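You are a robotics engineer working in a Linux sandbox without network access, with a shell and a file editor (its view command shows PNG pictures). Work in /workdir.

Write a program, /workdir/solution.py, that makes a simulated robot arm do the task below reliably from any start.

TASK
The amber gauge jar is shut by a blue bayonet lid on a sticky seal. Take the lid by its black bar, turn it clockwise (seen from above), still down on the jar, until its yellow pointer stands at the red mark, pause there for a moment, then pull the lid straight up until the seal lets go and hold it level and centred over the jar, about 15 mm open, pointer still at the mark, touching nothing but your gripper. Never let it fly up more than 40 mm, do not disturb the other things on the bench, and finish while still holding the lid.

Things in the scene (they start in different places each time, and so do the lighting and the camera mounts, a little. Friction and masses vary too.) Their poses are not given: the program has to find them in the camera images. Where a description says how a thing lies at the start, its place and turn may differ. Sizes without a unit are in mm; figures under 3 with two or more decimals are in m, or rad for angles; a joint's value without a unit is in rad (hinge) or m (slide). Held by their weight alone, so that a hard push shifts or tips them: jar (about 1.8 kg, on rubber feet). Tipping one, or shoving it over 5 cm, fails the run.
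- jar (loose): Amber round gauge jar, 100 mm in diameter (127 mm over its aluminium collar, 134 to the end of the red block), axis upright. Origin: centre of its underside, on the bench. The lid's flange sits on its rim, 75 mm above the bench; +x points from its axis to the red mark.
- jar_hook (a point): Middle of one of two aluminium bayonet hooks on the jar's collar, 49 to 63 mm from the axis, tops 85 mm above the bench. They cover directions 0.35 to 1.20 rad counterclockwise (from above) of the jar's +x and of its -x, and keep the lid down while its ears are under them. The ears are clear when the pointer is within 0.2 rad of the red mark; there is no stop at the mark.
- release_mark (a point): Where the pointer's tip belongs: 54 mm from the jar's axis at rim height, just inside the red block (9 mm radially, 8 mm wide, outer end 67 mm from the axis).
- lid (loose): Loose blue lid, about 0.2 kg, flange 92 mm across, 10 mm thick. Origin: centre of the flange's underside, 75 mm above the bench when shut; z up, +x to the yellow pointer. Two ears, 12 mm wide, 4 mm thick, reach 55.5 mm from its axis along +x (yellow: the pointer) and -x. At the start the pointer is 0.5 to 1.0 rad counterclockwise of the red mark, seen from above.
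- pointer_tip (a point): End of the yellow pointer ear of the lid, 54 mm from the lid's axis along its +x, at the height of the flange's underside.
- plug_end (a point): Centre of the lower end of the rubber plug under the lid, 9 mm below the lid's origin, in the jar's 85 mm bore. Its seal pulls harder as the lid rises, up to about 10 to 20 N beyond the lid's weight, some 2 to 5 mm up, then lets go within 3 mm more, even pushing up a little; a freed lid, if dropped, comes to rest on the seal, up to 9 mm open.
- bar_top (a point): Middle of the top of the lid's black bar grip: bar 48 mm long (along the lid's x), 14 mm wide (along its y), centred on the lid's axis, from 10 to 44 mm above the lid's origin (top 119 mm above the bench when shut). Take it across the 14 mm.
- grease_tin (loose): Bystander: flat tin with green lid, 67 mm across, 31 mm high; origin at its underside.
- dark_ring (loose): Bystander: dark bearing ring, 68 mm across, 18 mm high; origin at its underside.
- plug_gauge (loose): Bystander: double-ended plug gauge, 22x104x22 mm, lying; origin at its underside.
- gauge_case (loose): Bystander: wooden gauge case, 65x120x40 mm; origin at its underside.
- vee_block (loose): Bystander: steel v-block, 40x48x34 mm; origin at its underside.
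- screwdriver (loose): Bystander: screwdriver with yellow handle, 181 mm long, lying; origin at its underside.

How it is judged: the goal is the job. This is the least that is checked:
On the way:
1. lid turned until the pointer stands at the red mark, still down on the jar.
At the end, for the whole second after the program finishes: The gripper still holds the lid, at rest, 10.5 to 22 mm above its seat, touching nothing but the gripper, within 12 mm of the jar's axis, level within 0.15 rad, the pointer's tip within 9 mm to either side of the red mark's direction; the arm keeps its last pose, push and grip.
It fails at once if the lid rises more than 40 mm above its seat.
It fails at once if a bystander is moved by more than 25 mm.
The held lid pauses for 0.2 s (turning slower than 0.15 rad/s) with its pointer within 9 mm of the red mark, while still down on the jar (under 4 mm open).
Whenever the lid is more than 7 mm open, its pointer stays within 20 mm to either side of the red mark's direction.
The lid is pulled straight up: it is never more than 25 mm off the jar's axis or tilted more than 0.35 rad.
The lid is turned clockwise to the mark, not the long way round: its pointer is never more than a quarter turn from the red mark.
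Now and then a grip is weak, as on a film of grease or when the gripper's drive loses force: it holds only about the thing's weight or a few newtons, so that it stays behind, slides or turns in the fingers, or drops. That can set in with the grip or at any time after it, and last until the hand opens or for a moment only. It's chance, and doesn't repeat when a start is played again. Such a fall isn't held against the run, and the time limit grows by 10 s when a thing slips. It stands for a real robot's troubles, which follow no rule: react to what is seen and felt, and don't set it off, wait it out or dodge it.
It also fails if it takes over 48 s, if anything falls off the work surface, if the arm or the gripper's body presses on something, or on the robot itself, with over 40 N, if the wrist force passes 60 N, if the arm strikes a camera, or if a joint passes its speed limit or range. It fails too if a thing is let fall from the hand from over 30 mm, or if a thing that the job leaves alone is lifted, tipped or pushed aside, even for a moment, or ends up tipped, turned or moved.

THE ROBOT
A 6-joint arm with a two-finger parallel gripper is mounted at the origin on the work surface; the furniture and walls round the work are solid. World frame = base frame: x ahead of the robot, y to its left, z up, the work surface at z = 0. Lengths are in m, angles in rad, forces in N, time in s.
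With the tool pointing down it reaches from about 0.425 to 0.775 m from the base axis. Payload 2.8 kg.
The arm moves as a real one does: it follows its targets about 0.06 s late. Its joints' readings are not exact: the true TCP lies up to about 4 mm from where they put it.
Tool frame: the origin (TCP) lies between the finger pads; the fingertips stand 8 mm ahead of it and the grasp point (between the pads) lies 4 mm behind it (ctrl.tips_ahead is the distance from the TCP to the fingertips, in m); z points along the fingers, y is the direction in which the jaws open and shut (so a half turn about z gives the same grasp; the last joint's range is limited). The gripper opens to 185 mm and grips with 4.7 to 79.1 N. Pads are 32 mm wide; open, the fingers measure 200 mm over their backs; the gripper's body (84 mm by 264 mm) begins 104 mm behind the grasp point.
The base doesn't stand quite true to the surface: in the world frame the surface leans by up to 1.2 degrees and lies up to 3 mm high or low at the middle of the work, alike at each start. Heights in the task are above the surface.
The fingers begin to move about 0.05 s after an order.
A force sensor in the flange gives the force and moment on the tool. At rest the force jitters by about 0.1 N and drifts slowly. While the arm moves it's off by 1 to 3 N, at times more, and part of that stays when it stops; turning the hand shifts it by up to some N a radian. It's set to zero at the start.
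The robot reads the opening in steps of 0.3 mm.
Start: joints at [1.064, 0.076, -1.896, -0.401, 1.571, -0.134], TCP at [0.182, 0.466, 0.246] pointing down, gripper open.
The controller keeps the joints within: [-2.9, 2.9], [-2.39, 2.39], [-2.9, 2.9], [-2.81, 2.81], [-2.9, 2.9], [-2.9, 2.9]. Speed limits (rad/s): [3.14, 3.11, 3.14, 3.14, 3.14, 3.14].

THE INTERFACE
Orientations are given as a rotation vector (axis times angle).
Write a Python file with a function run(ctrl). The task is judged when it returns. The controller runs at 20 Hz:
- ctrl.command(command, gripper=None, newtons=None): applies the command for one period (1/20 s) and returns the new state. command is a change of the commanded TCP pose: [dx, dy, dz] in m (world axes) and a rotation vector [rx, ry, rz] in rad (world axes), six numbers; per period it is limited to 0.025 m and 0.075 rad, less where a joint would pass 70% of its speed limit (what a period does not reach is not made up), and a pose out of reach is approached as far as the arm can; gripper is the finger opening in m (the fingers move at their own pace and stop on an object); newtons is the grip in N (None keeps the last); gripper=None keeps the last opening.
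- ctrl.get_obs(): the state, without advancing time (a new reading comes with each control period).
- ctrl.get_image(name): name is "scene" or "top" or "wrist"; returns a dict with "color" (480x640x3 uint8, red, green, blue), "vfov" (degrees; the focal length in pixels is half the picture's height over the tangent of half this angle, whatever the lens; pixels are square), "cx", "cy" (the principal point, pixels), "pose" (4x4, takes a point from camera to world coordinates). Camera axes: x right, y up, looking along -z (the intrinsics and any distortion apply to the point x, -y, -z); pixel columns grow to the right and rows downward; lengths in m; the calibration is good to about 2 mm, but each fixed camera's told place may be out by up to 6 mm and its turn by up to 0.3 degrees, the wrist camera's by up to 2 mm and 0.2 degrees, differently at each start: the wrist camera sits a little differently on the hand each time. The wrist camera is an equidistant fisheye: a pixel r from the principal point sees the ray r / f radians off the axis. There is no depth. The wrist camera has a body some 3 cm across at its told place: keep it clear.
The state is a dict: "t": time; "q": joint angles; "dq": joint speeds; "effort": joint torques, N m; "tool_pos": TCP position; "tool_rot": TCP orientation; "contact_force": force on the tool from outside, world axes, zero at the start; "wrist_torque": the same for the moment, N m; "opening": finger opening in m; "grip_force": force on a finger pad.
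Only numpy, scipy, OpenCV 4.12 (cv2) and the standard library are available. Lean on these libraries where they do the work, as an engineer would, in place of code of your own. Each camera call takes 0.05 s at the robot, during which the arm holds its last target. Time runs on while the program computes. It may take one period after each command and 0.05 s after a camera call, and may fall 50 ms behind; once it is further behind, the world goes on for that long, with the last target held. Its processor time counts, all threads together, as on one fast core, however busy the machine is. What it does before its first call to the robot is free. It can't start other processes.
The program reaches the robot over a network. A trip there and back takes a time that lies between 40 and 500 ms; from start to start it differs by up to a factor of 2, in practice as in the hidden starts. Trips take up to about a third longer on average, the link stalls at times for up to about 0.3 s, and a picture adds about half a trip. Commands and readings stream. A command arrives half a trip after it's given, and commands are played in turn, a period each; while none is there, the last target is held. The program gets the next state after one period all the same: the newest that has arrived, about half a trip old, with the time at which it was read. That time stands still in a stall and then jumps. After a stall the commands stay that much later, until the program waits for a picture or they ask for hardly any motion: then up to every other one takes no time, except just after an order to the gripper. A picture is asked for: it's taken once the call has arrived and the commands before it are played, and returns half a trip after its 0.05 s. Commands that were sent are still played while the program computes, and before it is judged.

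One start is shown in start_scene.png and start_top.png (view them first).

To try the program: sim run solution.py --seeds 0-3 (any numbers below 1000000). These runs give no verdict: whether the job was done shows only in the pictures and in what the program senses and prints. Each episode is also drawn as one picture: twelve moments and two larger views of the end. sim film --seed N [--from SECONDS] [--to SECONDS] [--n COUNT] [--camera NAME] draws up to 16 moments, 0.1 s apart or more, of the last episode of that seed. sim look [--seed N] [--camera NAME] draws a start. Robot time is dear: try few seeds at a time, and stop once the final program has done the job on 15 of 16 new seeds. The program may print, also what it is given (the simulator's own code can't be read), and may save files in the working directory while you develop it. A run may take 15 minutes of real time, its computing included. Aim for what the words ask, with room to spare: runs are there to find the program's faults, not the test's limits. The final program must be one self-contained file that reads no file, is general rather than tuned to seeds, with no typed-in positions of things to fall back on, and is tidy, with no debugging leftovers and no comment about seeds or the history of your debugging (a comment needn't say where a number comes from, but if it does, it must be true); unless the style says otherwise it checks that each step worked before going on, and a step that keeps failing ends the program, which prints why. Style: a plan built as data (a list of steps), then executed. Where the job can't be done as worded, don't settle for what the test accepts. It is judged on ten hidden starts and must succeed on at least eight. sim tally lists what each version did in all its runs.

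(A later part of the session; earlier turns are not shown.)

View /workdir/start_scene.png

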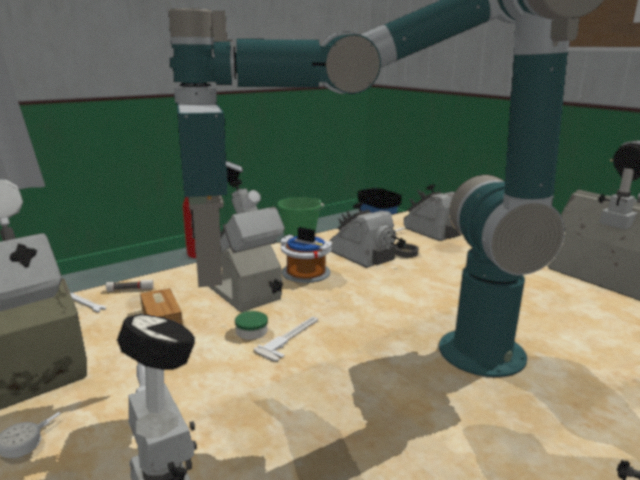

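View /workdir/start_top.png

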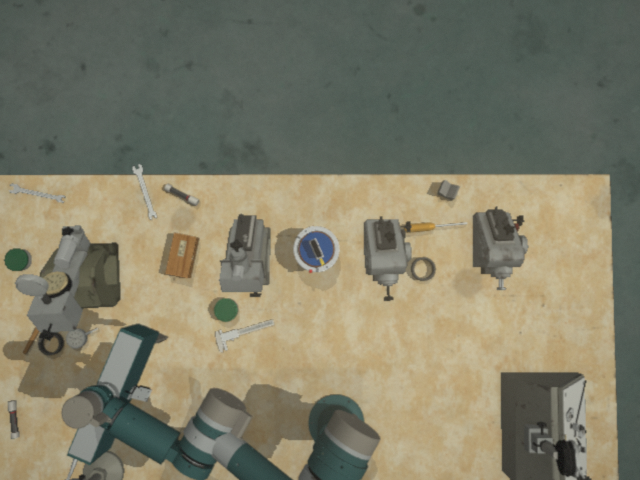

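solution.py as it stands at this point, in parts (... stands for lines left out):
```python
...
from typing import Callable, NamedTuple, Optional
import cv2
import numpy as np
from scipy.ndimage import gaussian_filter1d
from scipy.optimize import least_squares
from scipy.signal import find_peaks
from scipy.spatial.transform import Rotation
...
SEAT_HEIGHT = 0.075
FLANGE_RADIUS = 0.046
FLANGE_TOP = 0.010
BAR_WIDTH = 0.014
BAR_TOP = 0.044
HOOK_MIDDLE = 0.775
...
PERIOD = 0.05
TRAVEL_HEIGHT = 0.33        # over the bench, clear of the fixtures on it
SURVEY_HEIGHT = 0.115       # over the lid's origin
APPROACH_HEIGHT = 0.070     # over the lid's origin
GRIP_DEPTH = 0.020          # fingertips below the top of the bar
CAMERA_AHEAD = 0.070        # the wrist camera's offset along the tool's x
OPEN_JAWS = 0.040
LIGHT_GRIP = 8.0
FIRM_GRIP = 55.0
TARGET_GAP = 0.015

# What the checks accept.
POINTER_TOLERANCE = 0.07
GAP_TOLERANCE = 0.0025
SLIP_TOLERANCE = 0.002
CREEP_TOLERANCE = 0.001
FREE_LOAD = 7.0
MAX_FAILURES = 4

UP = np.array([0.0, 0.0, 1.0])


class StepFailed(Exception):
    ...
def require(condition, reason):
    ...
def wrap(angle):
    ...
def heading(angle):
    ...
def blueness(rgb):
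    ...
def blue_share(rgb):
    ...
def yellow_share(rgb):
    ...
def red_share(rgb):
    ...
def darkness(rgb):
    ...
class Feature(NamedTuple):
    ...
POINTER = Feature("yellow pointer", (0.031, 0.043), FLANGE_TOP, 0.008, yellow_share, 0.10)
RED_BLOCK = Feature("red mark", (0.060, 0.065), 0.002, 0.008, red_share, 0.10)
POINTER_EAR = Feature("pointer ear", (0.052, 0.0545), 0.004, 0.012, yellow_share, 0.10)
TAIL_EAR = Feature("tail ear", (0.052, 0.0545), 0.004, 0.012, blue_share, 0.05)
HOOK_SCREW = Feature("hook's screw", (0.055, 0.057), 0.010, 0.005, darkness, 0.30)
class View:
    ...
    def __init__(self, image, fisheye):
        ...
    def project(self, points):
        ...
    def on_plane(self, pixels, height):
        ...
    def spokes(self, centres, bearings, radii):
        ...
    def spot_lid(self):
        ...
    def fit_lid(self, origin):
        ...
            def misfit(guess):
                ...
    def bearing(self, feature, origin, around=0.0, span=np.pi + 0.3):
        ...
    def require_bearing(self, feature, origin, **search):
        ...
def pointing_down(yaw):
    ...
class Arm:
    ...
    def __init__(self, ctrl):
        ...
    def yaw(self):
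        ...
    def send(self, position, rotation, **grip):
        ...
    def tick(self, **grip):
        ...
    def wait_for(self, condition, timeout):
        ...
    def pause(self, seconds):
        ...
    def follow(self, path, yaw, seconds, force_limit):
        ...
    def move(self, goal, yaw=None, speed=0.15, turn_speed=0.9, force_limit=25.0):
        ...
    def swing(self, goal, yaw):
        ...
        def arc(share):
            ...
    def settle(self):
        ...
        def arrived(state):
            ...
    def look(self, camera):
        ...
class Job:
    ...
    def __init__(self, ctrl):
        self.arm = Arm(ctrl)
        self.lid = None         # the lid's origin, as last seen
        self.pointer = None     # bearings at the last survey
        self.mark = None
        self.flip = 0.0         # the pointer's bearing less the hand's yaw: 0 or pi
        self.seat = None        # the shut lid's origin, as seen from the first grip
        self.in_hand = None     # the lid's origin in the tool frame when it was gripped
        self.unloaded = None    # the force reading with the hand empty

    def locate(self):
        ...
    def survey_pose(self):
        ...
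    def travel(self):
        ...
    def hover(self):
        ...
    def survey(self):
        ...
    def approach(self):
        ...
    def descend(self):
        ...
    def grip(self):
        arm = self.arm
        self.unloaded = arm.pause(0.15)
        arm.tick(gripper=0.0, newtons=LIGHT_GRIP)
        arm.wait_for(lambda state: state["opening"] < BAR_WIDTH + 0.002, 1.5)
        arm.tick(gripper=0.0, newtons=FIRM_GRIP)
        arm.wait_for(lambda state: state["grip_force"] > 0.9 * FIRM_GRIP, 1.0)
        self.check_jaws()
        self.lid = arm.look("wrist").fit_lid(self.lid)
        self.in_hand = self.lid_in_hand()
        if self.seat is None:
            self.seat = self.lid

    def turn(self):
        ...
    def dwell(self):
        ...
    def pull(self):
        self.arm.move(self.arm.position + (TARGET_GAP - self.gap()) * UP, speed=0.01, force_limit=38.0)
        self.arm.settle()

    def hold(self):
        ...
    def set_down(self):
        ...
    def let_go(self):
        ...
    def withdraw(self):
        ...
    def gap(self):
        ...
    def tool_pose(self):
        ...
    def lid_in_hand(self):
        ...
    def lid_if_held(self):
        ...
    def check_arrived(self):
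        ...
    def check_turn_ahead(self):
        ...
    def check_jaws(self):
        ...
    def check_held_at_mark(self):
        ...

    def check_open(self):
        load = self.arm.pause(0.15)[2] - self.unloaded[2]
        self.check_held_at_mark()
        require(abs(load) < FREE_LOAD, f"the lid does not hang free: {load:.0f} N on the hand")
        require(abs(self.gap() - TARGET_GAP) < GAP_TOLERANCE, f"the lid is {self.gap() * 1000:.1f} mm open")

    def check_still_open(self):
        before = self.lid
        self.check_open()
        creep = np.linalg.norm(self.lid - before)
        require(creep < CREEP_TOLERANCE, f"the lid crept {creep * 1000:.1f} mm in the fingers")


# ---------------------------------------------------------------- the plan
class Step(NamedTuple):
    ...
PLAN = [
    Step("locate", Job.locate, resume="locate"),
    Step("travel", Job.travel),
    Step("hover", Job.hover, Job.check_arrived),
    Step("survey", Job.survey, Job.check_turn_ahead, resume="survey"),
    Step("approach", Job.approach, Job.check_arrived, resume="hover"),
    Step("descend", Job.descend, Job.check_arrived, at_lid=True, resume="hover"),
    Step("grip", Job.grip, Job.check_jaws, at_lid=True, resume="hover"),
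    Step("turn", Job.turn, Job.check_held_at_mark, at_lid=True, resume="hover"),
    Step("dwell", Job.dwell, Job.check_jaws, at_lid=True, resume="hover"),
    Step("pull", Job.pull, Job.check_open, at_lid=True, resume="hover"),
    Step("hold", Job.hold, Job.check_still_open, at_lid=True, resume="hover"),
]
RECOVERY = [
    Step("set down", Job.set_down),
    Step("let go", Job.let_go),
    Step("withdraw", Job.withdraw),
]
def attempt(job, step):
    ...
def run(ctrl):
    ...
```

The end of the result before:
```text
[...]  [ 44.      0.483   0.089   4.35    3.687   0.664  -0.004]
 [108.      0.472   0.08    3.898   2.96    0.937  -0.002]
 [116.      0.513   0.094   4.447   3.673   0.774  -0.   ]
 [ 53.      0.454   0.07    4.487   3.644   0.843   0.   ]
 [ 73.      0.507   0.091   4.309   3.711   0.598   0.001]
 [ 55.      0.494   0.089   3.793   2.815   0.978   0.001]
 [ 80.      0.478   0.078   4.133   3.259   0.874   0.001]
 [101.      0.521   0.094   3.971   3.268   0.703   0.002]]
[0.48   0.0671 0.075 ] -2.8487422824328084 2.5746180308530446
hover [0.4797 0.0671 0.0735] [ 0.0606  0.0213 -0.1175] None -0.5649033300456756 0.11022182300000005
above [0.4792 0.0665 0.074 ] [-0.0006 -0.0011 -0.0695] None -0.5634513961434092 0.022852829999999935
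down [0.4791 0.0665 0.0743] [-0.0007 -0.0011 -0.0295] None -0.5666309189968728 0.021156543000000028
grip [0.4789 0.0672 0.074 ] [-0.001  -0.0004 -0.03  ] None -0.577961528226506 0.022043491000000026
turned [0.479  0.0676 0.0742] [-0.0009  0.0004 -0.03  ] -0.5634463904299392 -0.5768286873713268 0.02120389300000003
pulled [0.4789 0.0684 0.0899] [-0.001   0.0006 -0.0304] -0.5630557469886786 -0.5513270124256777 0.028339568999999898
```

```bash
cd /workdir; cat > dev/wrap.py <<'E'

# ---- development recorder
import pickle, os
_run, _attempt = run, attempt
class Rec:
    def __init__(s,c): s.c=c; s.L=[]; s.I=[]; s.tag=''; s.tips_ahead=c.tips_ahead; s.MotionError=c.MotionError; s.n={}
    def get_obs(s): return s.c.get_obs()
    def command(s,d,gripper=None,newtons=None):
        gripper,newtons=fault(s,gripper,newtons)
        o=s.c.command(d,gripper=gripper,newtons=newtons); s.L.append((s.tag,o)); return o
    def get_image(s,n):
        im=s.c.get_image(n); s.I.append((n,im,s.c.get_obs(),s.tag)); return im
def fault(s,g,n): return g,n
def attempt(job,step):
    r=job.arm.ctrl; r.tag=step.name; r.n[step.name]=r.n.get(step.name,0)+1; k=len(r.L); r.k=k; ok=_attempt(job,step)
    if step.name in('survey','descend','grip','turn','pull','hold','set down') and len(r.L)>=k:
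        F=np.array([o['contact_force'] for _,o in r.L[max(k-1,0):]]); F=F-F[0]
        print(f"  {step.name:8s} t={job.arm.state['t']:.1f} lid={job.lid*1000} Fmin={F.min(0)} Fmax={F.max(0)}", f"ptr={job.pointer:.3f} mark={job.mark:.3f}" if step.name=='survey' else '', job.lid_in_hand()*1000 if job.in_hand is not None else '')
    return ok
def run(ctrl):
    np.set_printoptions(precision=1,suppress=True)
    r=Rec(ctrl)
    try: _run(r)
    finally:
        os.makedirs('/workdir/dev/rec',exist_ok=True)
        key='%.4f'%r.I[0][1]['pose'][0,3]; print('rec',key)
        pickle.dump((r.I,r.L),open(f'/workdir/dev/rec/{key}.pkl','wb'))
E
cat solution.py dev/wrap.py > dev/r.py; sim run dev/r.py --seeds 91,42,79
```

```text
seed 91: ran (15.88 s)
  peaks (forces smoothed over 0.04 s; joint_speed as a share of its limit): {'wrist_N': 16.71, 'joint_speed': 0.29}
  printed:
      survey   t=4.4 lid=[472.   89.8  73.7] Fmin=[0. 0. 0.] Fmax=[0. 0. 0.] ptr=-2.428 mark=-3.378 
      descend  t=7.3 lid=[472.   89.8  73.7] Fmin=[-0.3 -0.5 -0.7] Fmax=[1.4 1.1 1.9]  
      grip     t=8.0 lid=[471.3  89.2  74.4] Fmin=[-0.2 -0.3  0. ] Fmax=[0.6 0.2 1.1]  [-1.5  0.2 31.9]
      turn     t=11.0 lid=[471.   89.2  74.5] Fmin=[-0.5 -5.5 -0.5] Fmax=[1.3 0.7 4.7]  [-1.4  0.4 32. ]
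      pull     t=13.7 lid=[470.7  90.7  89.3] Fmin=[ -1.5  -0.3 -22.5] Fmax=[7.1 6.  0.1]  [-1.6  0.2 32.2]
      hold     t=14.5 lid=[470.7  90.7  89.3] Fmin=[-0.4 -0.  -0.1] Fmax=[0.  0.4 0.4]  [-1.6  0.2 32.2]
    Done at 14.5 s: the lid is held 14.9 mm open at the mark.
    rec 0.4386
seed 42: ran (16.3 s, 0.05 s of it while the program computed)
  peaks (forces smoothed over 0.04 s; joint_speed as a share of its limit): {'wrist_N': 12.89, 'joint_speed': 0.27}
  printed:
      survey   t=4.6 lid=[499.2  95.1  72.5] Fmin=[0. 0. 0.] Fmax=[0. 0. 0.] ptr=-1.999 mark=-2.894 
      descend  t=7.6 lid=[499.2  95.1  72.5] Fmin=[-0.5 -0.5 -0.9] Fmax=[0.9 1.  1.1]  
      grip     t=8.4 lid=[497.9  94.3  73.2] Fmin=[-0.3 -1.6 -1.4] Fmax=[2.2 0.  0. ]  [-1.4 -1.2 32. ]
      turn     t=11.3 lid=[498.3  95.2  73.4] Fmin=[-1.1 -4.1 -1.3] Fmax=[0.8 0.5 1.1]  [-1.3 -1.1 31.9]
      pull     t=14.1 lid=[497.7  96.8  87.9] Fmin=[ -2.8  -0.6 -13.5] Fmax=[3.4 4.8 0.2]  [-1.5 -1.3 32.2]
      hold     t=14.9 lid=[497.8  96.7  87.9] Fmin=[ 0.  -0.1 -0.5] Fmax=[0.4 0.5 0.2]  [-1.4 -1.5 32.2]
    Done at 14.9 s: the lid is held 14.7 mm open at the mark.
    rec 0.4201
seed 79: ran (15.5 s)
  peaks (forces smoothed over 0.04 s; joint_speed as a share of its limit): {'wrist_N': 15.48, 'joint_speed': 0.28}
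  printed:
      survey   t=4.4 lid=[494.2  46.4  71.4] Fmin=[0. 0. 0.] Fmax=[0. 0. 0.] ptr=-3.002 mark=-3.688 
      descend  t=7.4 lid=[494.2  46.4  71.4] Fmin=[-0.2 -1.  -0.6] Fmax=[1.  0.9 1.1]  
      grip     t=8.0 lid=[493.1  47.3  72.7] Fmin=[-0.2 -3.4 -0.4] Fmax=[1.8 0.4 2.6]  [-1.3 -0.8 31.4]
      turn     t=10.5 lid=[493.9  47.9  72.6] Fmin=[-2.6 -1.1 -0.9] Fmax=[0.4 1.3 4.2]  [-1.2 -0.7 31.5]
      pull     t=13.3 lid=[493.5  48.6  87.2] Fmin=[ -6.6  -0.4 -23.6] Fmax=[6.  3.8 0.3]  [-1.6 -0.8 32.1]
      hold     t=14.1 lid=[493.5  48.6  87.3] Fmin=[-0.1 -0.3  0. ] Fmax=[0.3 0.3 0.5]  [-1.6 -0.7 32.1]
    Done at 14.1 s: the lid is held 14.6 mm open at the mark.
    rec 0.4308
seed 42 drawn, picture: /workdir/pics/film_6_42.png
seed 79 drawn, picture: /workdir/pics/film_6_79.png
seed 91 drawn, picture: /workdir/pics/film_6_91.png
3 run
```

View /workdir/pics/film_6_91.png

```bash
cd /workdir; sim film --seed 91 --from 7.5 --to 14.5 --n 4 --camera scene; cat > dev/held.py <<'E'
import sys;sys.path.insert(0,'.')
from solution import *;import pickle
np.set_printoptions(precision=1,suppress=True)
rows=[]
for k in sys.argv[1:]:
    I,L=pickle.load(open(f'dev/rec/{k}.pkl','rb'));row=[]
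    for n,im,o,tag in I:
        if n!='wrist':continue
        v=View(im,True)
        if tag=='survey': c=v.fit_lid(v.spot_lid());m=v.bearing(RED_BLOCK,c);seat=c[2]
        c=v.fit_lid(c);e=v.bearing(TAIL_EAR,c,m-np.pi,.5);s=v.bearing(HOOK_SCREW,np.r_[c[:2],seat],m-np.pi+.775,.3)
        print(k,tag,c*1000,e and round(e-m+np.pi,3),s and round(s-.775-m+np.pi,3))
        if tag in('survey','grip','turn','hold'): row.append(cv2.resize(im['color'][(50 if tag=='survey' else 150):,225:465,::-1][:220],None,fx=1.6,fy=1.6))
    rows.append(np.hstack(row[:2]+row[-2:]))
cv2.imwrite('m.png',np.vstack(rows))
E
python3 dev/held.py 0.4386 0.4201 0.4308
```

View /workdir/m.png

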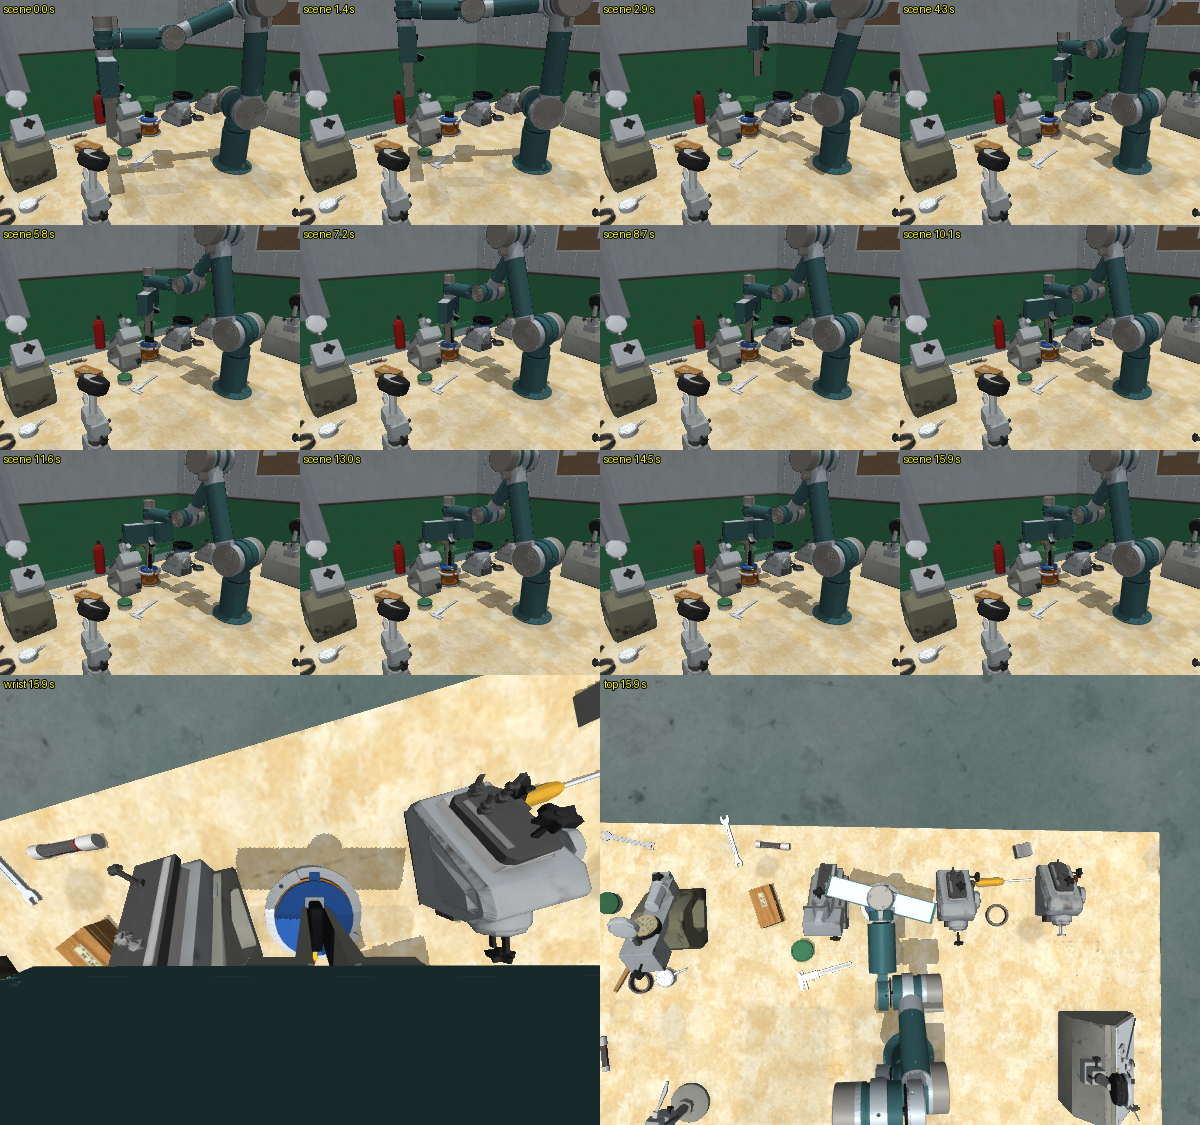

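```text
picture: /workdir/pics/part_0_91.png
0.4386 survey [472.   89.8  73.7] None -0.003
0.4386 grip [471.3  89.2  74.4] None -0.008
0.4386 turn [471.1  89.2  74.5] 0.002 -0.026
0.4386 pull [470.7  90.7  89.3] 0.002 0.022
0.4386 hold [470.7  90.7  89.3] 0.002 0.023
0.4201 survey [499.2  95.1  72.5] None 0.006
0.4201 grip [497.9  94.3  73.2] None -0.015
0.4201 turn [498.3  95.2  73.4] 0.002 -0.027
0.4201 pull [497.7  96.8  87.9] 0.003 0.031
0.4201 hold [497.8  96.7  87.9] 0.002 0.033
0.4308 survey [494.2  46.4  71.4] None 0.002
0.4308 grip [493.1  47.3  72.7] None -0.018
0.4308 turn [493.9  47.9  72.6] -0.001 -0.016
0.4308 pull [493.5  48.6  87.2] 0.001 0.025
0.4308 hold [493.5  48.6  87.3] 0.001 0.025
```

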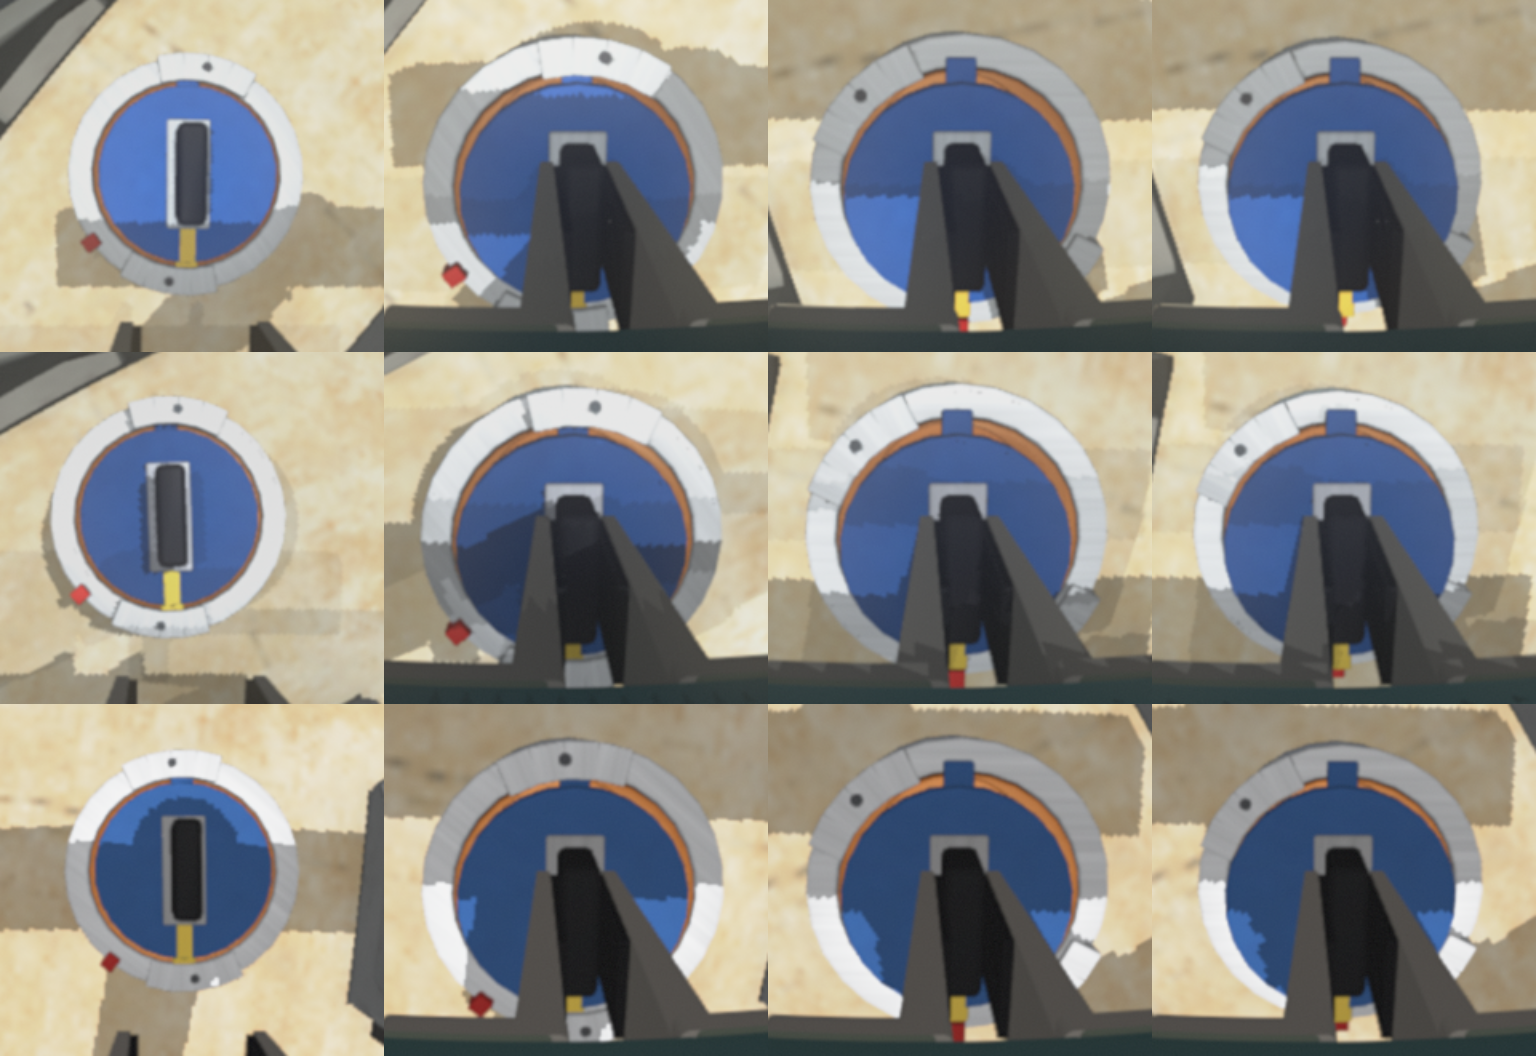

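```bash
cd /workdir; cat > dev/jar.py <<'E'
import sys;sys.path.insert(0,'.')
from solution import *;import pickle
np.set_printoptions(precision=1,suppress=True,linewidth=200)
def screw(v,c,a):
    p=c+heading(a)*.056+UP*.01
    g=np.arange(-.005,.0051,.0002);X,Y=np.meshgrid(g,g)
    for _ in range(3):
        P=p+np.stack([X,Y,0*X],-1);l=cv2.remap(v.rgb,v.project(P).astype(np.float32),None,cv2.INTER_LINEAR).mean(-1)
        m=np.hypot(X,Y)<.0042;w=np.maximum(.8*np.median(l[m])-l,0)*m;p=p+[(w*X).sum()/w.sum(),(w*Y).sum()/w.sum(),0]
    return p
for k in sys.argv[2:]:
    I,L=pickle.load(open(f'dev/rec/{k}.pkl','rb'))
    out=[]
    for n,im,o,tag in I:
        if n!='wrist':continue
        v=View(im,True)
        if tag=='survey' and not out: c=v.fit_lid(v.spot_lid());m=v.bearing(RED_BLOCK,c);c0=c+UP*.001
        p=screw(v,c0,m-np.pi+.775)
        if not out:p0=p
        out.append(f'{tag} {(p-p0)[:2]*1000}')
    F0=np.mean([o['contact_force'] for t,o in L if t=='descend'][-3:],0)
    print(k,*out,'peak pull %.1f'%min(o['contact_force'][2]-F0[2] for t,o in L if t=='pull'))
    if sys.argv[1]=='v':
        P=[o for t,o in L if t=='pull']
        for o in P[2:30]: print('  ',round(o['t'],2),(o['tool_pos']-P[0]['tool_pos'])*1000,o['contact_force']-F0,o['wrist_torque']*10)
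E
python3 dev/jar.py v 0.4386 0.4201 0.4308
```

```text
0.4386 survey [0. 0.] grip [-0.3 -0.5] turn [-0.  -2.1] pull [-3.4  1. ] hold [-3.4  1. ] peak pull -17.6
   11.7 [ 0. -0.  0.] [ 0.3 -7.6  4.7] [-18.7  -4.    0.8]
   11.75 [-0. -0. -0.] [ 0.1 -7.8  4.9] [-18.7  -4.    0.9]
   11.8 [ 0. -0. -0.] [ 0.5 -7.6  4.6] [-18.7  -4.    0.8]
   11.84 [-0. -0. -0.] [ 0.2 -7.6  4.7] [-18.7  -4.    0.8]
   11.89 [-0.   0.   0.1] [ 0.4 -6.3  0.1] [-15.6  -3.7   1.1]
   11.94 [-0.2  0.2  0.1] [ 1.6 -5.8 -0.9] [-13.6  -6.    0.8]
   11.99 [-0.7  0.4  0.2] [ 3.9 -4.8 -3.3] [-11.1 -11.2   0. ]
   12.03 [-1.1  0.6  0.3] [ 7.4 -4.7 -7.6] [-10.5 -19.4  -1.1]
   12.09 [-1.8  0.7  0.5] [ 5.8 -4.4 -8.3] [ -9.7 -15.9  -0.7]
   12.15 [-2.5  0.8  0.6] [ 5.7 -4.1 -9.2] [ -9.1 -15.8  -0.5]
   12.2 [-3.2  1.   0.8] [  4.6  -4.  -10.3] [ -7.9 -13.6  -0.3]
   12.24 [-3.5  1.1  1. ] [  4.3  -4.  -11.6] [ -7.1 -13.3  -0.3]
   12.29 [-3.8  1.2  1.5] [  1.8  -3.4 -13.7] [-6.3 -8.   0.3]
   12.35 [-3.9  1.2  2.3] [  1.8  -3.3 -16.6] [-5.4 -8.5  0.5]
   12.4 [-3.5  1.3  3.5] [  1.4  -4.1 -17.1] [-6.  -6.6  0.2]
   12.44 [-3.2  1.3  4.5] [  0.7  -3.3 -17.6] [-3.5 -4.6  0.1]
   12.5 [-2.5  1.3  6. ] [  0.1  -3.9 -15.4] [-7.8 -1.8 -0.1]
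   12.55 [-1.9  1.3  7.4] [-1.2 -5.2 -7.8] [-10.2   0.7   1. ]
   12.6 [-0.1  1.7 10. ] [-1.  -2.  -3.1] [-0.5 -0.6  0.2]
   12.65 [ 1.2  1.8 12. ] [ 0.1 -1.7 -2.4] [-0.1 -0.6  0.2]
   12.69 [ 1.5  1.8 13. ] [ 0.1 -1.5 -2.5] [-0.2 -0.4  0.2]
   12.75 [ 1.2  1.8 13.5] [-0.2 -2.1 -2.7] [-0.2 -0.2  0.3]
   12.79 [ 0.8  1.8 13.6] [-0.4 -2.1 -3.4] [-0.2  0.1  0.2]
   12.85 [ 0.4  1.7 13.8] [-0.3 -1.9 -3.2] [-0.3  0.1  0.3]
   12.89 [ 0.2  1.7 14. ] [-0.6 -1.8 -3.1] [-0.3 -0.1  0.2]
   12.94 [ 0.1  1.7 14.3] [-0.6 -2.2 -2.8] [-0.3  0.   0.2]
   13.0 [ 0.1  1.7 14.6] [-0.  -2.1 -2.8] [-0.2 -0.1  0.2]
   13.05 [ 0.   1.7 14.9] [-0.1 -1.9 -3. ] [-0.2  0.   0.2]
0.4201 survey [0. 0.] grip [-0.  -0.8] turn [ 1.2 -0.5] pull [-3.2  1.3] hold [-3.3  1.2] peak pull -13.4
   12.02 [-0.   0.1 -0. ] [ 1.7 -5.8 -0.3] [-14.3  -7.1   0.2]
   12.07 [-0.   0.1 -0. ] [ 2.  -6.1  0.2] [-14.4  -7.2   0.3]
   12.12 [-0.   0.2 -0. ] [ 1.9 -6.1  0.1] [-14.2  -7.3   0.1]
   12.17 [-0.   0.2  0. ] [ 1.9 -5.9 -0.1] [-14.1  -7.3   0. ]
   12.22 [-0.   0.2  0. ] [ 1.8 -5.5 -2.9] [-13.1  -7.4   0.2]
   12.27 [-0.1  0.3  0.2] [ 2.  -5.9 -5.5] [-12.7  -7.2   0.2]
   12.32 [-0.4  0.4  0.3] [ 3.9 -5.3 -7. ] [-11.3 -13.6  -0.6]
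   12.37 [-0.8  0.5  0.6] [ 4.4 -4.6 -7.7] [ -9.7 -14.3  -0.7]
   12.42 [-1.2  0.7  0.8] [ 4.8 -4.2 -8.4] [ -8.8 -14.4  -0.8]
   12.47 [-1.7  0.8  1.1] [ 4.5 -4.1 -8.3] [ -8.5 -14.1  -0.7]
   12.53 [-2.1  0.9  1.5] [ 5.4 -2.9 -8.6] [ -6.8 -16.1  -1. ]
   12.57 [-2.5  1.   1.7] [ 4.8 -3.4 -8.6] [ -6.9 -14.8  -0.9]
   12.62 [-3.2  1.1  1.9] [ 5.1 -2.5 -9. ] [ -4.7 -15.3  -1.1]
   12.67 [-3.8  1.1  2.2] [  3.6  -2.1 -11.6] [ -3.4 -11.7  -0.7]
   12.72 [-4.1  1.1  2.7] [  2.4  -2.6 -13.4] [-3.5 -8.3 -0.4]
   12.76 [-4.   1.1  3.4] [  1.1  -3.1 -13.2] [-5.5 -4.  -0.2]
   12.81 [-3.6  1.1  4.6] [  0.6  -4.  -10.7] [-9.3 -2.   0.1]
   12.87 [-1.8  1.3  7.3] [-0.3 -0.7 -3.2] [-0.3  0.6 -0.5]
   12.92 [-0.5  1.4  9.4] [ 0.1 -1.  -2.8] [ 0.1 -0.3 -0.7]
   12.97 [ 0.1  1.5 10.8] [-0.3 -0.9 -2.2] [-0.2 -0.3 -0.6]
   13.01 [ 0.2  1.5 11.5] [-0.2 -1.1 -2.6] [-0.3 -0.1 -0.5]
   13.07 [ 0.   1.4 12.1] [-0.  -1.6 -2.7] [-0.3  0.1 -0.7]
   13.11 [-0.1  1.4 12.4] [-0.  -1.2 -2.9] [-0.3  0.1 -0.6]
   13.17 [-0.2  1.4 12.9] [-0.1 -1.4 -3.1] [-0.3  0.3 -0.6]
   13.22 [-0.3  1.4 13.3] [-0.7 -1.6 -3. ] [-0.2  0.3 -0.7]
   13.27 [-0.2  1.3 13.7] [-0.6 -1.8 -2.6] [-0.4  0.2 -0.7]
   13.32 [-0.2  1.1 14.2] [-0.2 -1.5 -2.8] [-0.3  0.1 -0.6]
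   13.37 [-0.2  1.1 14.4] [-0.6 -1.1 -2.7] [-0.3  0.1 -0.6]
0.4308 survey [0. 0.] grip [-0.8 -0.1] turn [0.  0.4] pull [-3.7  2.6] hold [-3.6  2.6] peak pull -17.0
   11.2 [0. 0. 0.] [-1.4 -4.1  6.8] [-12.4  -3.1   2.6]
   11.25 [0. 0. 0.] [-1.2 -4.   6.5] [-12.5  -3.    2.6]
   11.3 [ 0. -0.  0.] [-1.  -3.7  6.5] [-12.4  -3.    2.6]
   11.36 [0. 0. 0.] [-1.1 -4.   6.6] [-12.4  -3.    2.6]
   11.39 [-0. -0.  0.] [-1.2 -4.1  6. ] [-12.4  -3.4   2.5]
   11.44 [-0.  -0.   0.1] [-1.3 -4.5  0.5] [-13.2  -2.2   1.9]
   11.51 [-0.5  0.   0.2] [ 2.5 -4.2 -1. ] [-10.1 -11.3   0.4]
   11.55 [-1.   0.1  0.3] [ 3.6 -3.6 -3.5] [ -9.4 -14.7   0.3]
   11.6 [-1.5  0.1  0.4] [ 5.  -4.5 -7.1] [-10.5 -19.1   0.5]
   11.66 [-2.2  0.1  0.5] [ 4.  -4.  -8.4] [ -7.2 -16.8   0.6]
   11.7 [-2.7  0.2  0.6] [  2.9  -2.7 -10.2] [ -6.  -15.1   0.5]
   11.76 [-3.3  0.2  0.8] [  2.3  -2.1 -12.4] [ -4.9 -12.8   0.4]
   11.8 [-3.8  0.3  0.9] [  1.6  -2.7 -14.7] [ -4.6 -10.2   0.8]
   11.85 [-4.1  0.4  1.4] [  0.   -2.6 -16.8] [-4.4 -8.2  1. ]
   11.91 [-3.5  0.4  2.9] [ -3.2  -4.4 -14.1] [-9.9  2.6  2.1]
   11.94 [-3.3  0.4  3.6] [ -1.8  -2.9 -17. ] [-5.5 -0.8  1.3]
   12.0 [-2.9  0.5  5. ] [-5.6 -3.6 -9. ] [-2.3 10.9  0.7]
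   12.05 [-2.   0.7  6.8] [-6.6 -1.3 -2.8] [ 2.1 11.8  1.1]
   12.1 [-0.2  0.6  9.3] [-7.7 -2.1 -2.6] [-1.7 18.1  1.1]
   12.14 [ 0.5  0.7 10.7] [-1.6 -1.1 -2.5] [ 0.4 -0.4  0.9]
   12.19 [ 1.2  0.6 12.1] [-2.1 -1.6 -2.5] [ 0.1 -0.8  0.9]
   12.24 [ 1.3  0.6 12.8] [-2.1 -1.2 -2.9] [ 0.3 -0.6  0.8]
   12.3 [ 0.9  0.6 13.1] [-1.8 -0.8 -3.3] [ 0.4 -0.3  0.9]
   12.35 [ 0.6  0.7 13.4] [-1.9 -0.7 -3. ] [ 0.4 -0.3  0.9]
   12.41 [ 0.3  0.7 13.7] [-1.8 -0.8 -2.7] [ 0.2 -0.2  0.8]
   12.45 [ 0.2  0.7 14. ] [-1.8 -0.4 -2.7] [ 0.3 -0.2  0.8]
   12.5 [ 0.2  0.7 14.4] [-2.  -0.7 -2.9] [ 0.3 -0.3  0.9]
   12.55 [ 0.1  0.7 14.7] [-2.3 -0.9 -2.4] [ 0.4 -0.3  0.8]
```

```bash
cd /workdir; python3 - <<'E'
s=open('solution.py').read()
s=s.replace("""        self.arm.move(self.arm.position + (TARGET_GAP - self.gap()) * UP, speed=0.01, force_limit=38.0)
""","""        \"\"\"Slowly: started briskly, the arm strays sideways and drags the jar along.\"\"\"
        self.arm.move(self.arm.position + (TARGET_GAP - self.gap()) * UP, speed=0.003, force_limit=38.0)
""")
s=s.replace("""        self.seat = None        # the shut lid's origin, as seen from the first grip
""","""        self.seat = None        # where the shut lid's origin belongs, as seen from the grip
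""")
s=s.replace("""        if self.seat is None:
            self.seat = self.lid
""","""        self.seat = np.r_[self.lid[:2], self.lid[2] if self.seat is None else self.seat[2]]
""")
s=s.replace("""mm open")

    def check_still""","""mm open")
        off_axis = np.linalg.norm((self.lid - self.seat)[:2])
        require(off_axis < CENTRE_TOLERANCE, f"the lid is {off_axis * 1000:.1f} mm off centre")

    def check_still""")
s=s.replace("GAP_TOLERANCE = 0.0025\n","GAP_TOLERANCE = 0.0025\nCENTRE_TOLERANCE = 0.006\n")
s=s.replace("POINTER_TOLERANCE = 0.07","POINTER_TOLERANCE = 0.09")
open('solution.py','w').write(s)
E
cat solution.py dev/wrap.py > dev/r.py
cat > dev/fA.py <<'E'

_cmd=Rec.command
def fault(s,g,n):
    if s.tag=='pull' and s.n['pull']==1: return g,4.7
    return g,n
def command(s,d,gripper=None,newtons=None):
    o=dict(_cmd(s,d,gripper,newtons))
    if s.tag=='pull' and s.n['pull']==1: o['grip_force']=55.
    return o
Rec.command=command
E
cat > dev/fB.py <<'E'

def fault(s,g,n):
    if s.tag=='turn' and s.n['turn']==1 and len(s.L)-s.k>15: return 0.026,n
    if s.tag=='hold' and s.n['hold']==1: return (0.016 if len(s.L)-s.k<4 else 0.0),n
    return g,n
E
cat dev/r.py dev/fA.py > dev/rA.py; cat dev/r.py dev/fB.py > dev/rB.py
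sim run dev/r.py --seeds 91,79; python3 dev/jar.py v 0.4386 0.4308 | awk 'NR%1==0' | grep survey; sim run dev/rA.py --seeds 1; sim run dev/rB.py --seeds 2
```

```text
seed 91: ran (19.75 s)
  peaks (forces smoothed over 0.04 s; joint_speed as a share of its limit): {'wrist_N': 16.71, 'joint_speed': 0.29}
  printed:
      survey   t=4.4 lid=[472.   89.8  73.7] Fmin=[0. 0. 0.] Fmax=[0. 0. 0.] ptr=-2.428 mark=-3.378 
      descend  t=7.3 lid=[472.   89.8  73.7] Fmin=[-0.3 -0.5 -0.7] Fmax=[1.4 1.1 1.9]  
      grip     t=8.0 lid=[471.3  89.2  74.4] Fmin=[-0.2 -0.3  0. ] Fmax=[0.6 0.2 1.1]  [-1.5  0.2 31.9]
      turn     t=11.0 lid=[471.   89.2  74.5] Fmin=[-0.5 -5.5 -0.5] Fmax=[1.3 0.7 4.7]  [-1.4  0.4 32. ]
      pull     t=17.5 lid=[470.8  90.3  89.3] Fmin=[ -4.1  -0.3 -22.3] Fmax=[5.2 6.3 0.1]  [-1.5  0.2 32.1]
      hold     t=18.4 lid=[470.8  90.3  89.3] Fmin=[-0.5  0.  -0.4] Fmax=[0.  0.6 0. ]  [-1.5  0.2 32.1]
    Done at 18.4 s: the lid is held 14.9 mm open at the mark.
    rec 0.4386
seed 79: ran (18.92 s)
  peaks (forces smoothed over 0.04 s; joint_speed as a share of its limit): {'wrist_N': 18.55, 'joint_speed': 0.28}
  printed:
      survey   t=4.4 lid=[494.2  46.4  71.4] Fmin=[0. 0. 0.] Fmax=[0. 0. 0.] ptr=-3.002 mark=-3.688 
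      descend  t=7.4 lid=[494.2  46.4  71.4] Fmin=[-0.2 -1.  -0.6] Fmax=[1.  0.9 1.1]  
      grip     t=8.0 lid=[493.1  47.3  72.7] Fmin=[-0.2 -3.4 -0.4] Fmax=[1.8 0.4 2.6]  [-1.3 -0.8 31.4]
      turn     t=10.5 lid=[493.9  47.9  72.6] Fmin=[-2.6 -1.1 -0.9] Fmax=[0.4 1.3 4.2]  [-1.2 -0.7 31.5]
      pull     t=16.7 lid=[493.7  48.3  87.3] Fmin=[ -3.5  -0.6 -26.4] Fmax=[6.2 5.4 0.3]  [-1.4 -0.9 32. ]
      hold     t=17.5 lid=[493.7  48.3  87.3] Fmin=[-0.5 -0.1 -0.1] Fmax=[0.  0.3 0.2]  [-1.4 -0.9 31.9]
    Done at 17.5 s: the lid is held 14.7 mm open at the mark.
    rec 0.4308
seed 79 drawn, picture: /workdir/pics/film_8_79.png
seed 91 drawn, picture: /workdir/pics/film_8_91.png
2 run
0.4386 survey [0. 0.] grip [-0.3 -0.5] turn [-0.  -2.1] pull [-1.5  0.3] hold [-1.5  0.3] peak pull -17.4
0.4308 survey [0. 0.] grip [-0.8 -0.1] turn [0.  0.4] pull [-1.2  2.8] hold [-1.2  2.8] peak pull -19.9
seed 1: ran (33.24 s)
  peaks (forces smoothed over 0.04 s; joint_speed as a share of its limit): {'wrist_N': 16.24, 'joint_speed': 0.24}
  printed:
      survey   t=4.9 lid=[605.9 102.4  71.8] Fmin=[0. 0. 0.] Fmax=[0. 0. 0.] ptr=-1.884 mark=-2.592 
      descend  t=7.9 lid=[605.9 102.4  71.8] Fmin=[-0.2 -0.9 -0.2] Fmax=[1.5 0.9 1. ]  
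      grip     t=8.6 lid=[604.2 102.3  73.1] Fmin=[-0.1 -0.3 -1.4] Fmax=[3.5 0.5 0.1]  [-1.1 -1.9 31.5]
      turn     t=11.2 lid=[604.4 102.8  73.1] Fmin=[-4.3 -5.1 -2.6] Fmax=[0.3 0.  1.7]  [-1.2 -1.8 31.5]
    17.4 s: 'pull' failed: the lid slid 13.5 mm in the fingers
      pull     t=17.4 lid=[604.8 102.8  74.6] Fmin=[ -6.1  -2.5 -12.6] Fmax=[0.6 3.6 0.8]  [-1.3 -0.4 45. ]
      set down t=17.7 lid=[604.8 102.8  74.6] Fmin=[-0.2 -0.1 -0. ] Fmax=[0.3 0.2 0.3]  [-1.3 -0.4 45. ]
      survey   t=19.7 lid=[606.6 103.3  72.4] Fmin=[0. 0. 0.] Fmax=[0. 0. 0.] ptr=-2.589 mark=-2.589 
      descend  t=22.8 lid=[606.6 103.3  72.4] Fmin=[-0.6 -0.6 -0.5] Fmax=[1.  0.7 1.8]  
      grip     t=23.5 lid=[605.  104.5  72.9] Fmin=[-0.4 -4.8 -2.8] Fmax=[3.1 0.4 2.1]  [-1.3 -1.7 32.2]
      turn     t=24.7 lid=[605.  104.5  73. ] Fmin=[-0.8 -0.3  0. ] Fmax=[0.  0.3 0.7]  [-1.3 -1.7 32.1]
      pull     t=31.0 lid=[604.9 104.8  88.2] Fmin=[ -3.8  -0.9 -16.1] Fmax=[6.5 3.8 3.8]  [-1.3 -1.8 32.1]
      hold     t=31.8 lid=[604.9 104.8  88.2] Fmin=[-0.4 -0.3 -0.3] Fmax=[0.2 0.2 0.3]  [-1.2 -1.8 32.1]
    Done at 31.8 s: the lid is held 15.1 mm open at the mark.
    rec 0.4467
seed 1 drawn, picture: /workdir/pics/film_9_1.png
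1 run
seed 2: ran (39.72 s)
  peaks (forces smoothed over 0.04 s; joint_speed as a share of its limit): {'wrist_N': 18.44, 'joint_speed': 0.26}
  printed:
      survey   t=4.6 lid=[583.1  67.4  72.2] Fmin=[0. 0. 0.] Fmax=[0. 0. 0.] ptr=-3.095 mark=-3.622 
      descend  t=7.6 lid=[583.1  67.4  72.2] Fmin=[-0.1 -1.  -1. ] Fmax=[2.  0.4 0.7]  
      grip     t=8.2 lid=[582.2  67.5  72.3] Fmin=[-0.5 -0.7 -0.4] Fmax=[0.5 0.5 3.2]  [-1.2  0.1 32.5]
    10.3 s: 'turn' failed: the jaws are 26.1 mm apart, not on the bar
      turn     t=10.3 lid=[582.2  67.5  72.3] Fmin=[-0.3 -0.6 -4.5] Fmax=[2.4 1.2 1. ]  [-0.7  0.9 32.5]
      set down t=10.6 lid=[582.3  67.9  72.3] Fmin=[-0.2 -0.  -0.2] Fmax=[0.2 0.2 0.4]  [-0.9  0.4 32.5]
      survey   t=12.5 lid=[583.4  67.5  71.9] Fmin=[0. 0. 0.] Fmax=[0. 0. 0.] ptr=2.847 mark=2.664 
      descend  t=15.4 lid=[583.4  67.5  71.9] Fmin=[-1.1 -0.6 -0.4] Fmax=[0.7 0.9 1.4]  
      grip     t=16.1 lid=[582.4  68.1  72.4] Fmin=[-0.5 -0.4 -0.2] Fmax=[0.5 0.4 4.3]  [-1.3  0.1 32.2]
      turn     t=17.3 lid=[582.5  68.3  72.4] Fmin=[-0.2 -1.4 -0.6] Fmax=[1.7 0.3 0.2]  [-1.3  0.1 32.2]
      pull     t=23.5 lid=[582.4  68.3  87. ] Fmin=[ -4.4  -1.8 -24.2] Fmax=[4.9 2.  2.5]  [-1.4  0.1 32.6]
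    24.2 s: 'hold' failed: the lid slid 12.7 mm in the fingers
      hold     t=24.2 lid=[580.5  68.9  75.5] Fmin=[-0.6 -0.4  0. ] Fmax=[0.7 0.3 3.1]  [-3.9  0.5 44.7]
      set down t=25.4 lid=[580.5  68.9  75.5] Fmin=[-6.5 -0.3 -3. ] Fmax=[0.  0.4 7.3]  [-5.1  1.2 44.5]
      survey   t=27.2 lid=[582.9  68.4  75.6] Fmin=[0. 0. 0.] Fmax=[0. 0. 0.] ptr=2.655 mark=2.671 
      descend  t=30.2 lid=[582.9  68.4  75.6] Fmin=[-0.9 -0.9 -0.5] Fmax=[0.7 0.6 1.2]  
      grip     t=31.2 lid=[581.5  69.3  75.6] Fmin=[-0.4 -0.4 -0.5] Fmax=[1.3 0.1 0.2]  [-1.8  0.3 32.6]
      turn     t=32.5 lid=[581.5  69.2  75.8] Fmin=[-0.2 -0.3 -0.5] Fmax=[0.5 0.3 0.2]  [-1.8  0.3 32.4]
      pull     t=37.5 lid=[581.5  69.6  87.4] Fmin=[-1.3 -1.7 -7.6] Fmax=[3.6 2.  0.4]  [-1.8  0.2 32.5]
      hold     t=38.3 lid=[581.5  69.6  87.6] Fmin=[ 0.  -0.4 -0.1] Fmax=[0.3 0.1 0.5]  [-1.8  0.2 32.3]
    Done at 38.3 s: the lid is held 15.3 mm open at the mark.
    rec 0.4331
seed 2 drawn, picture: /workdir/pics/film_10_2.png
1 run
```

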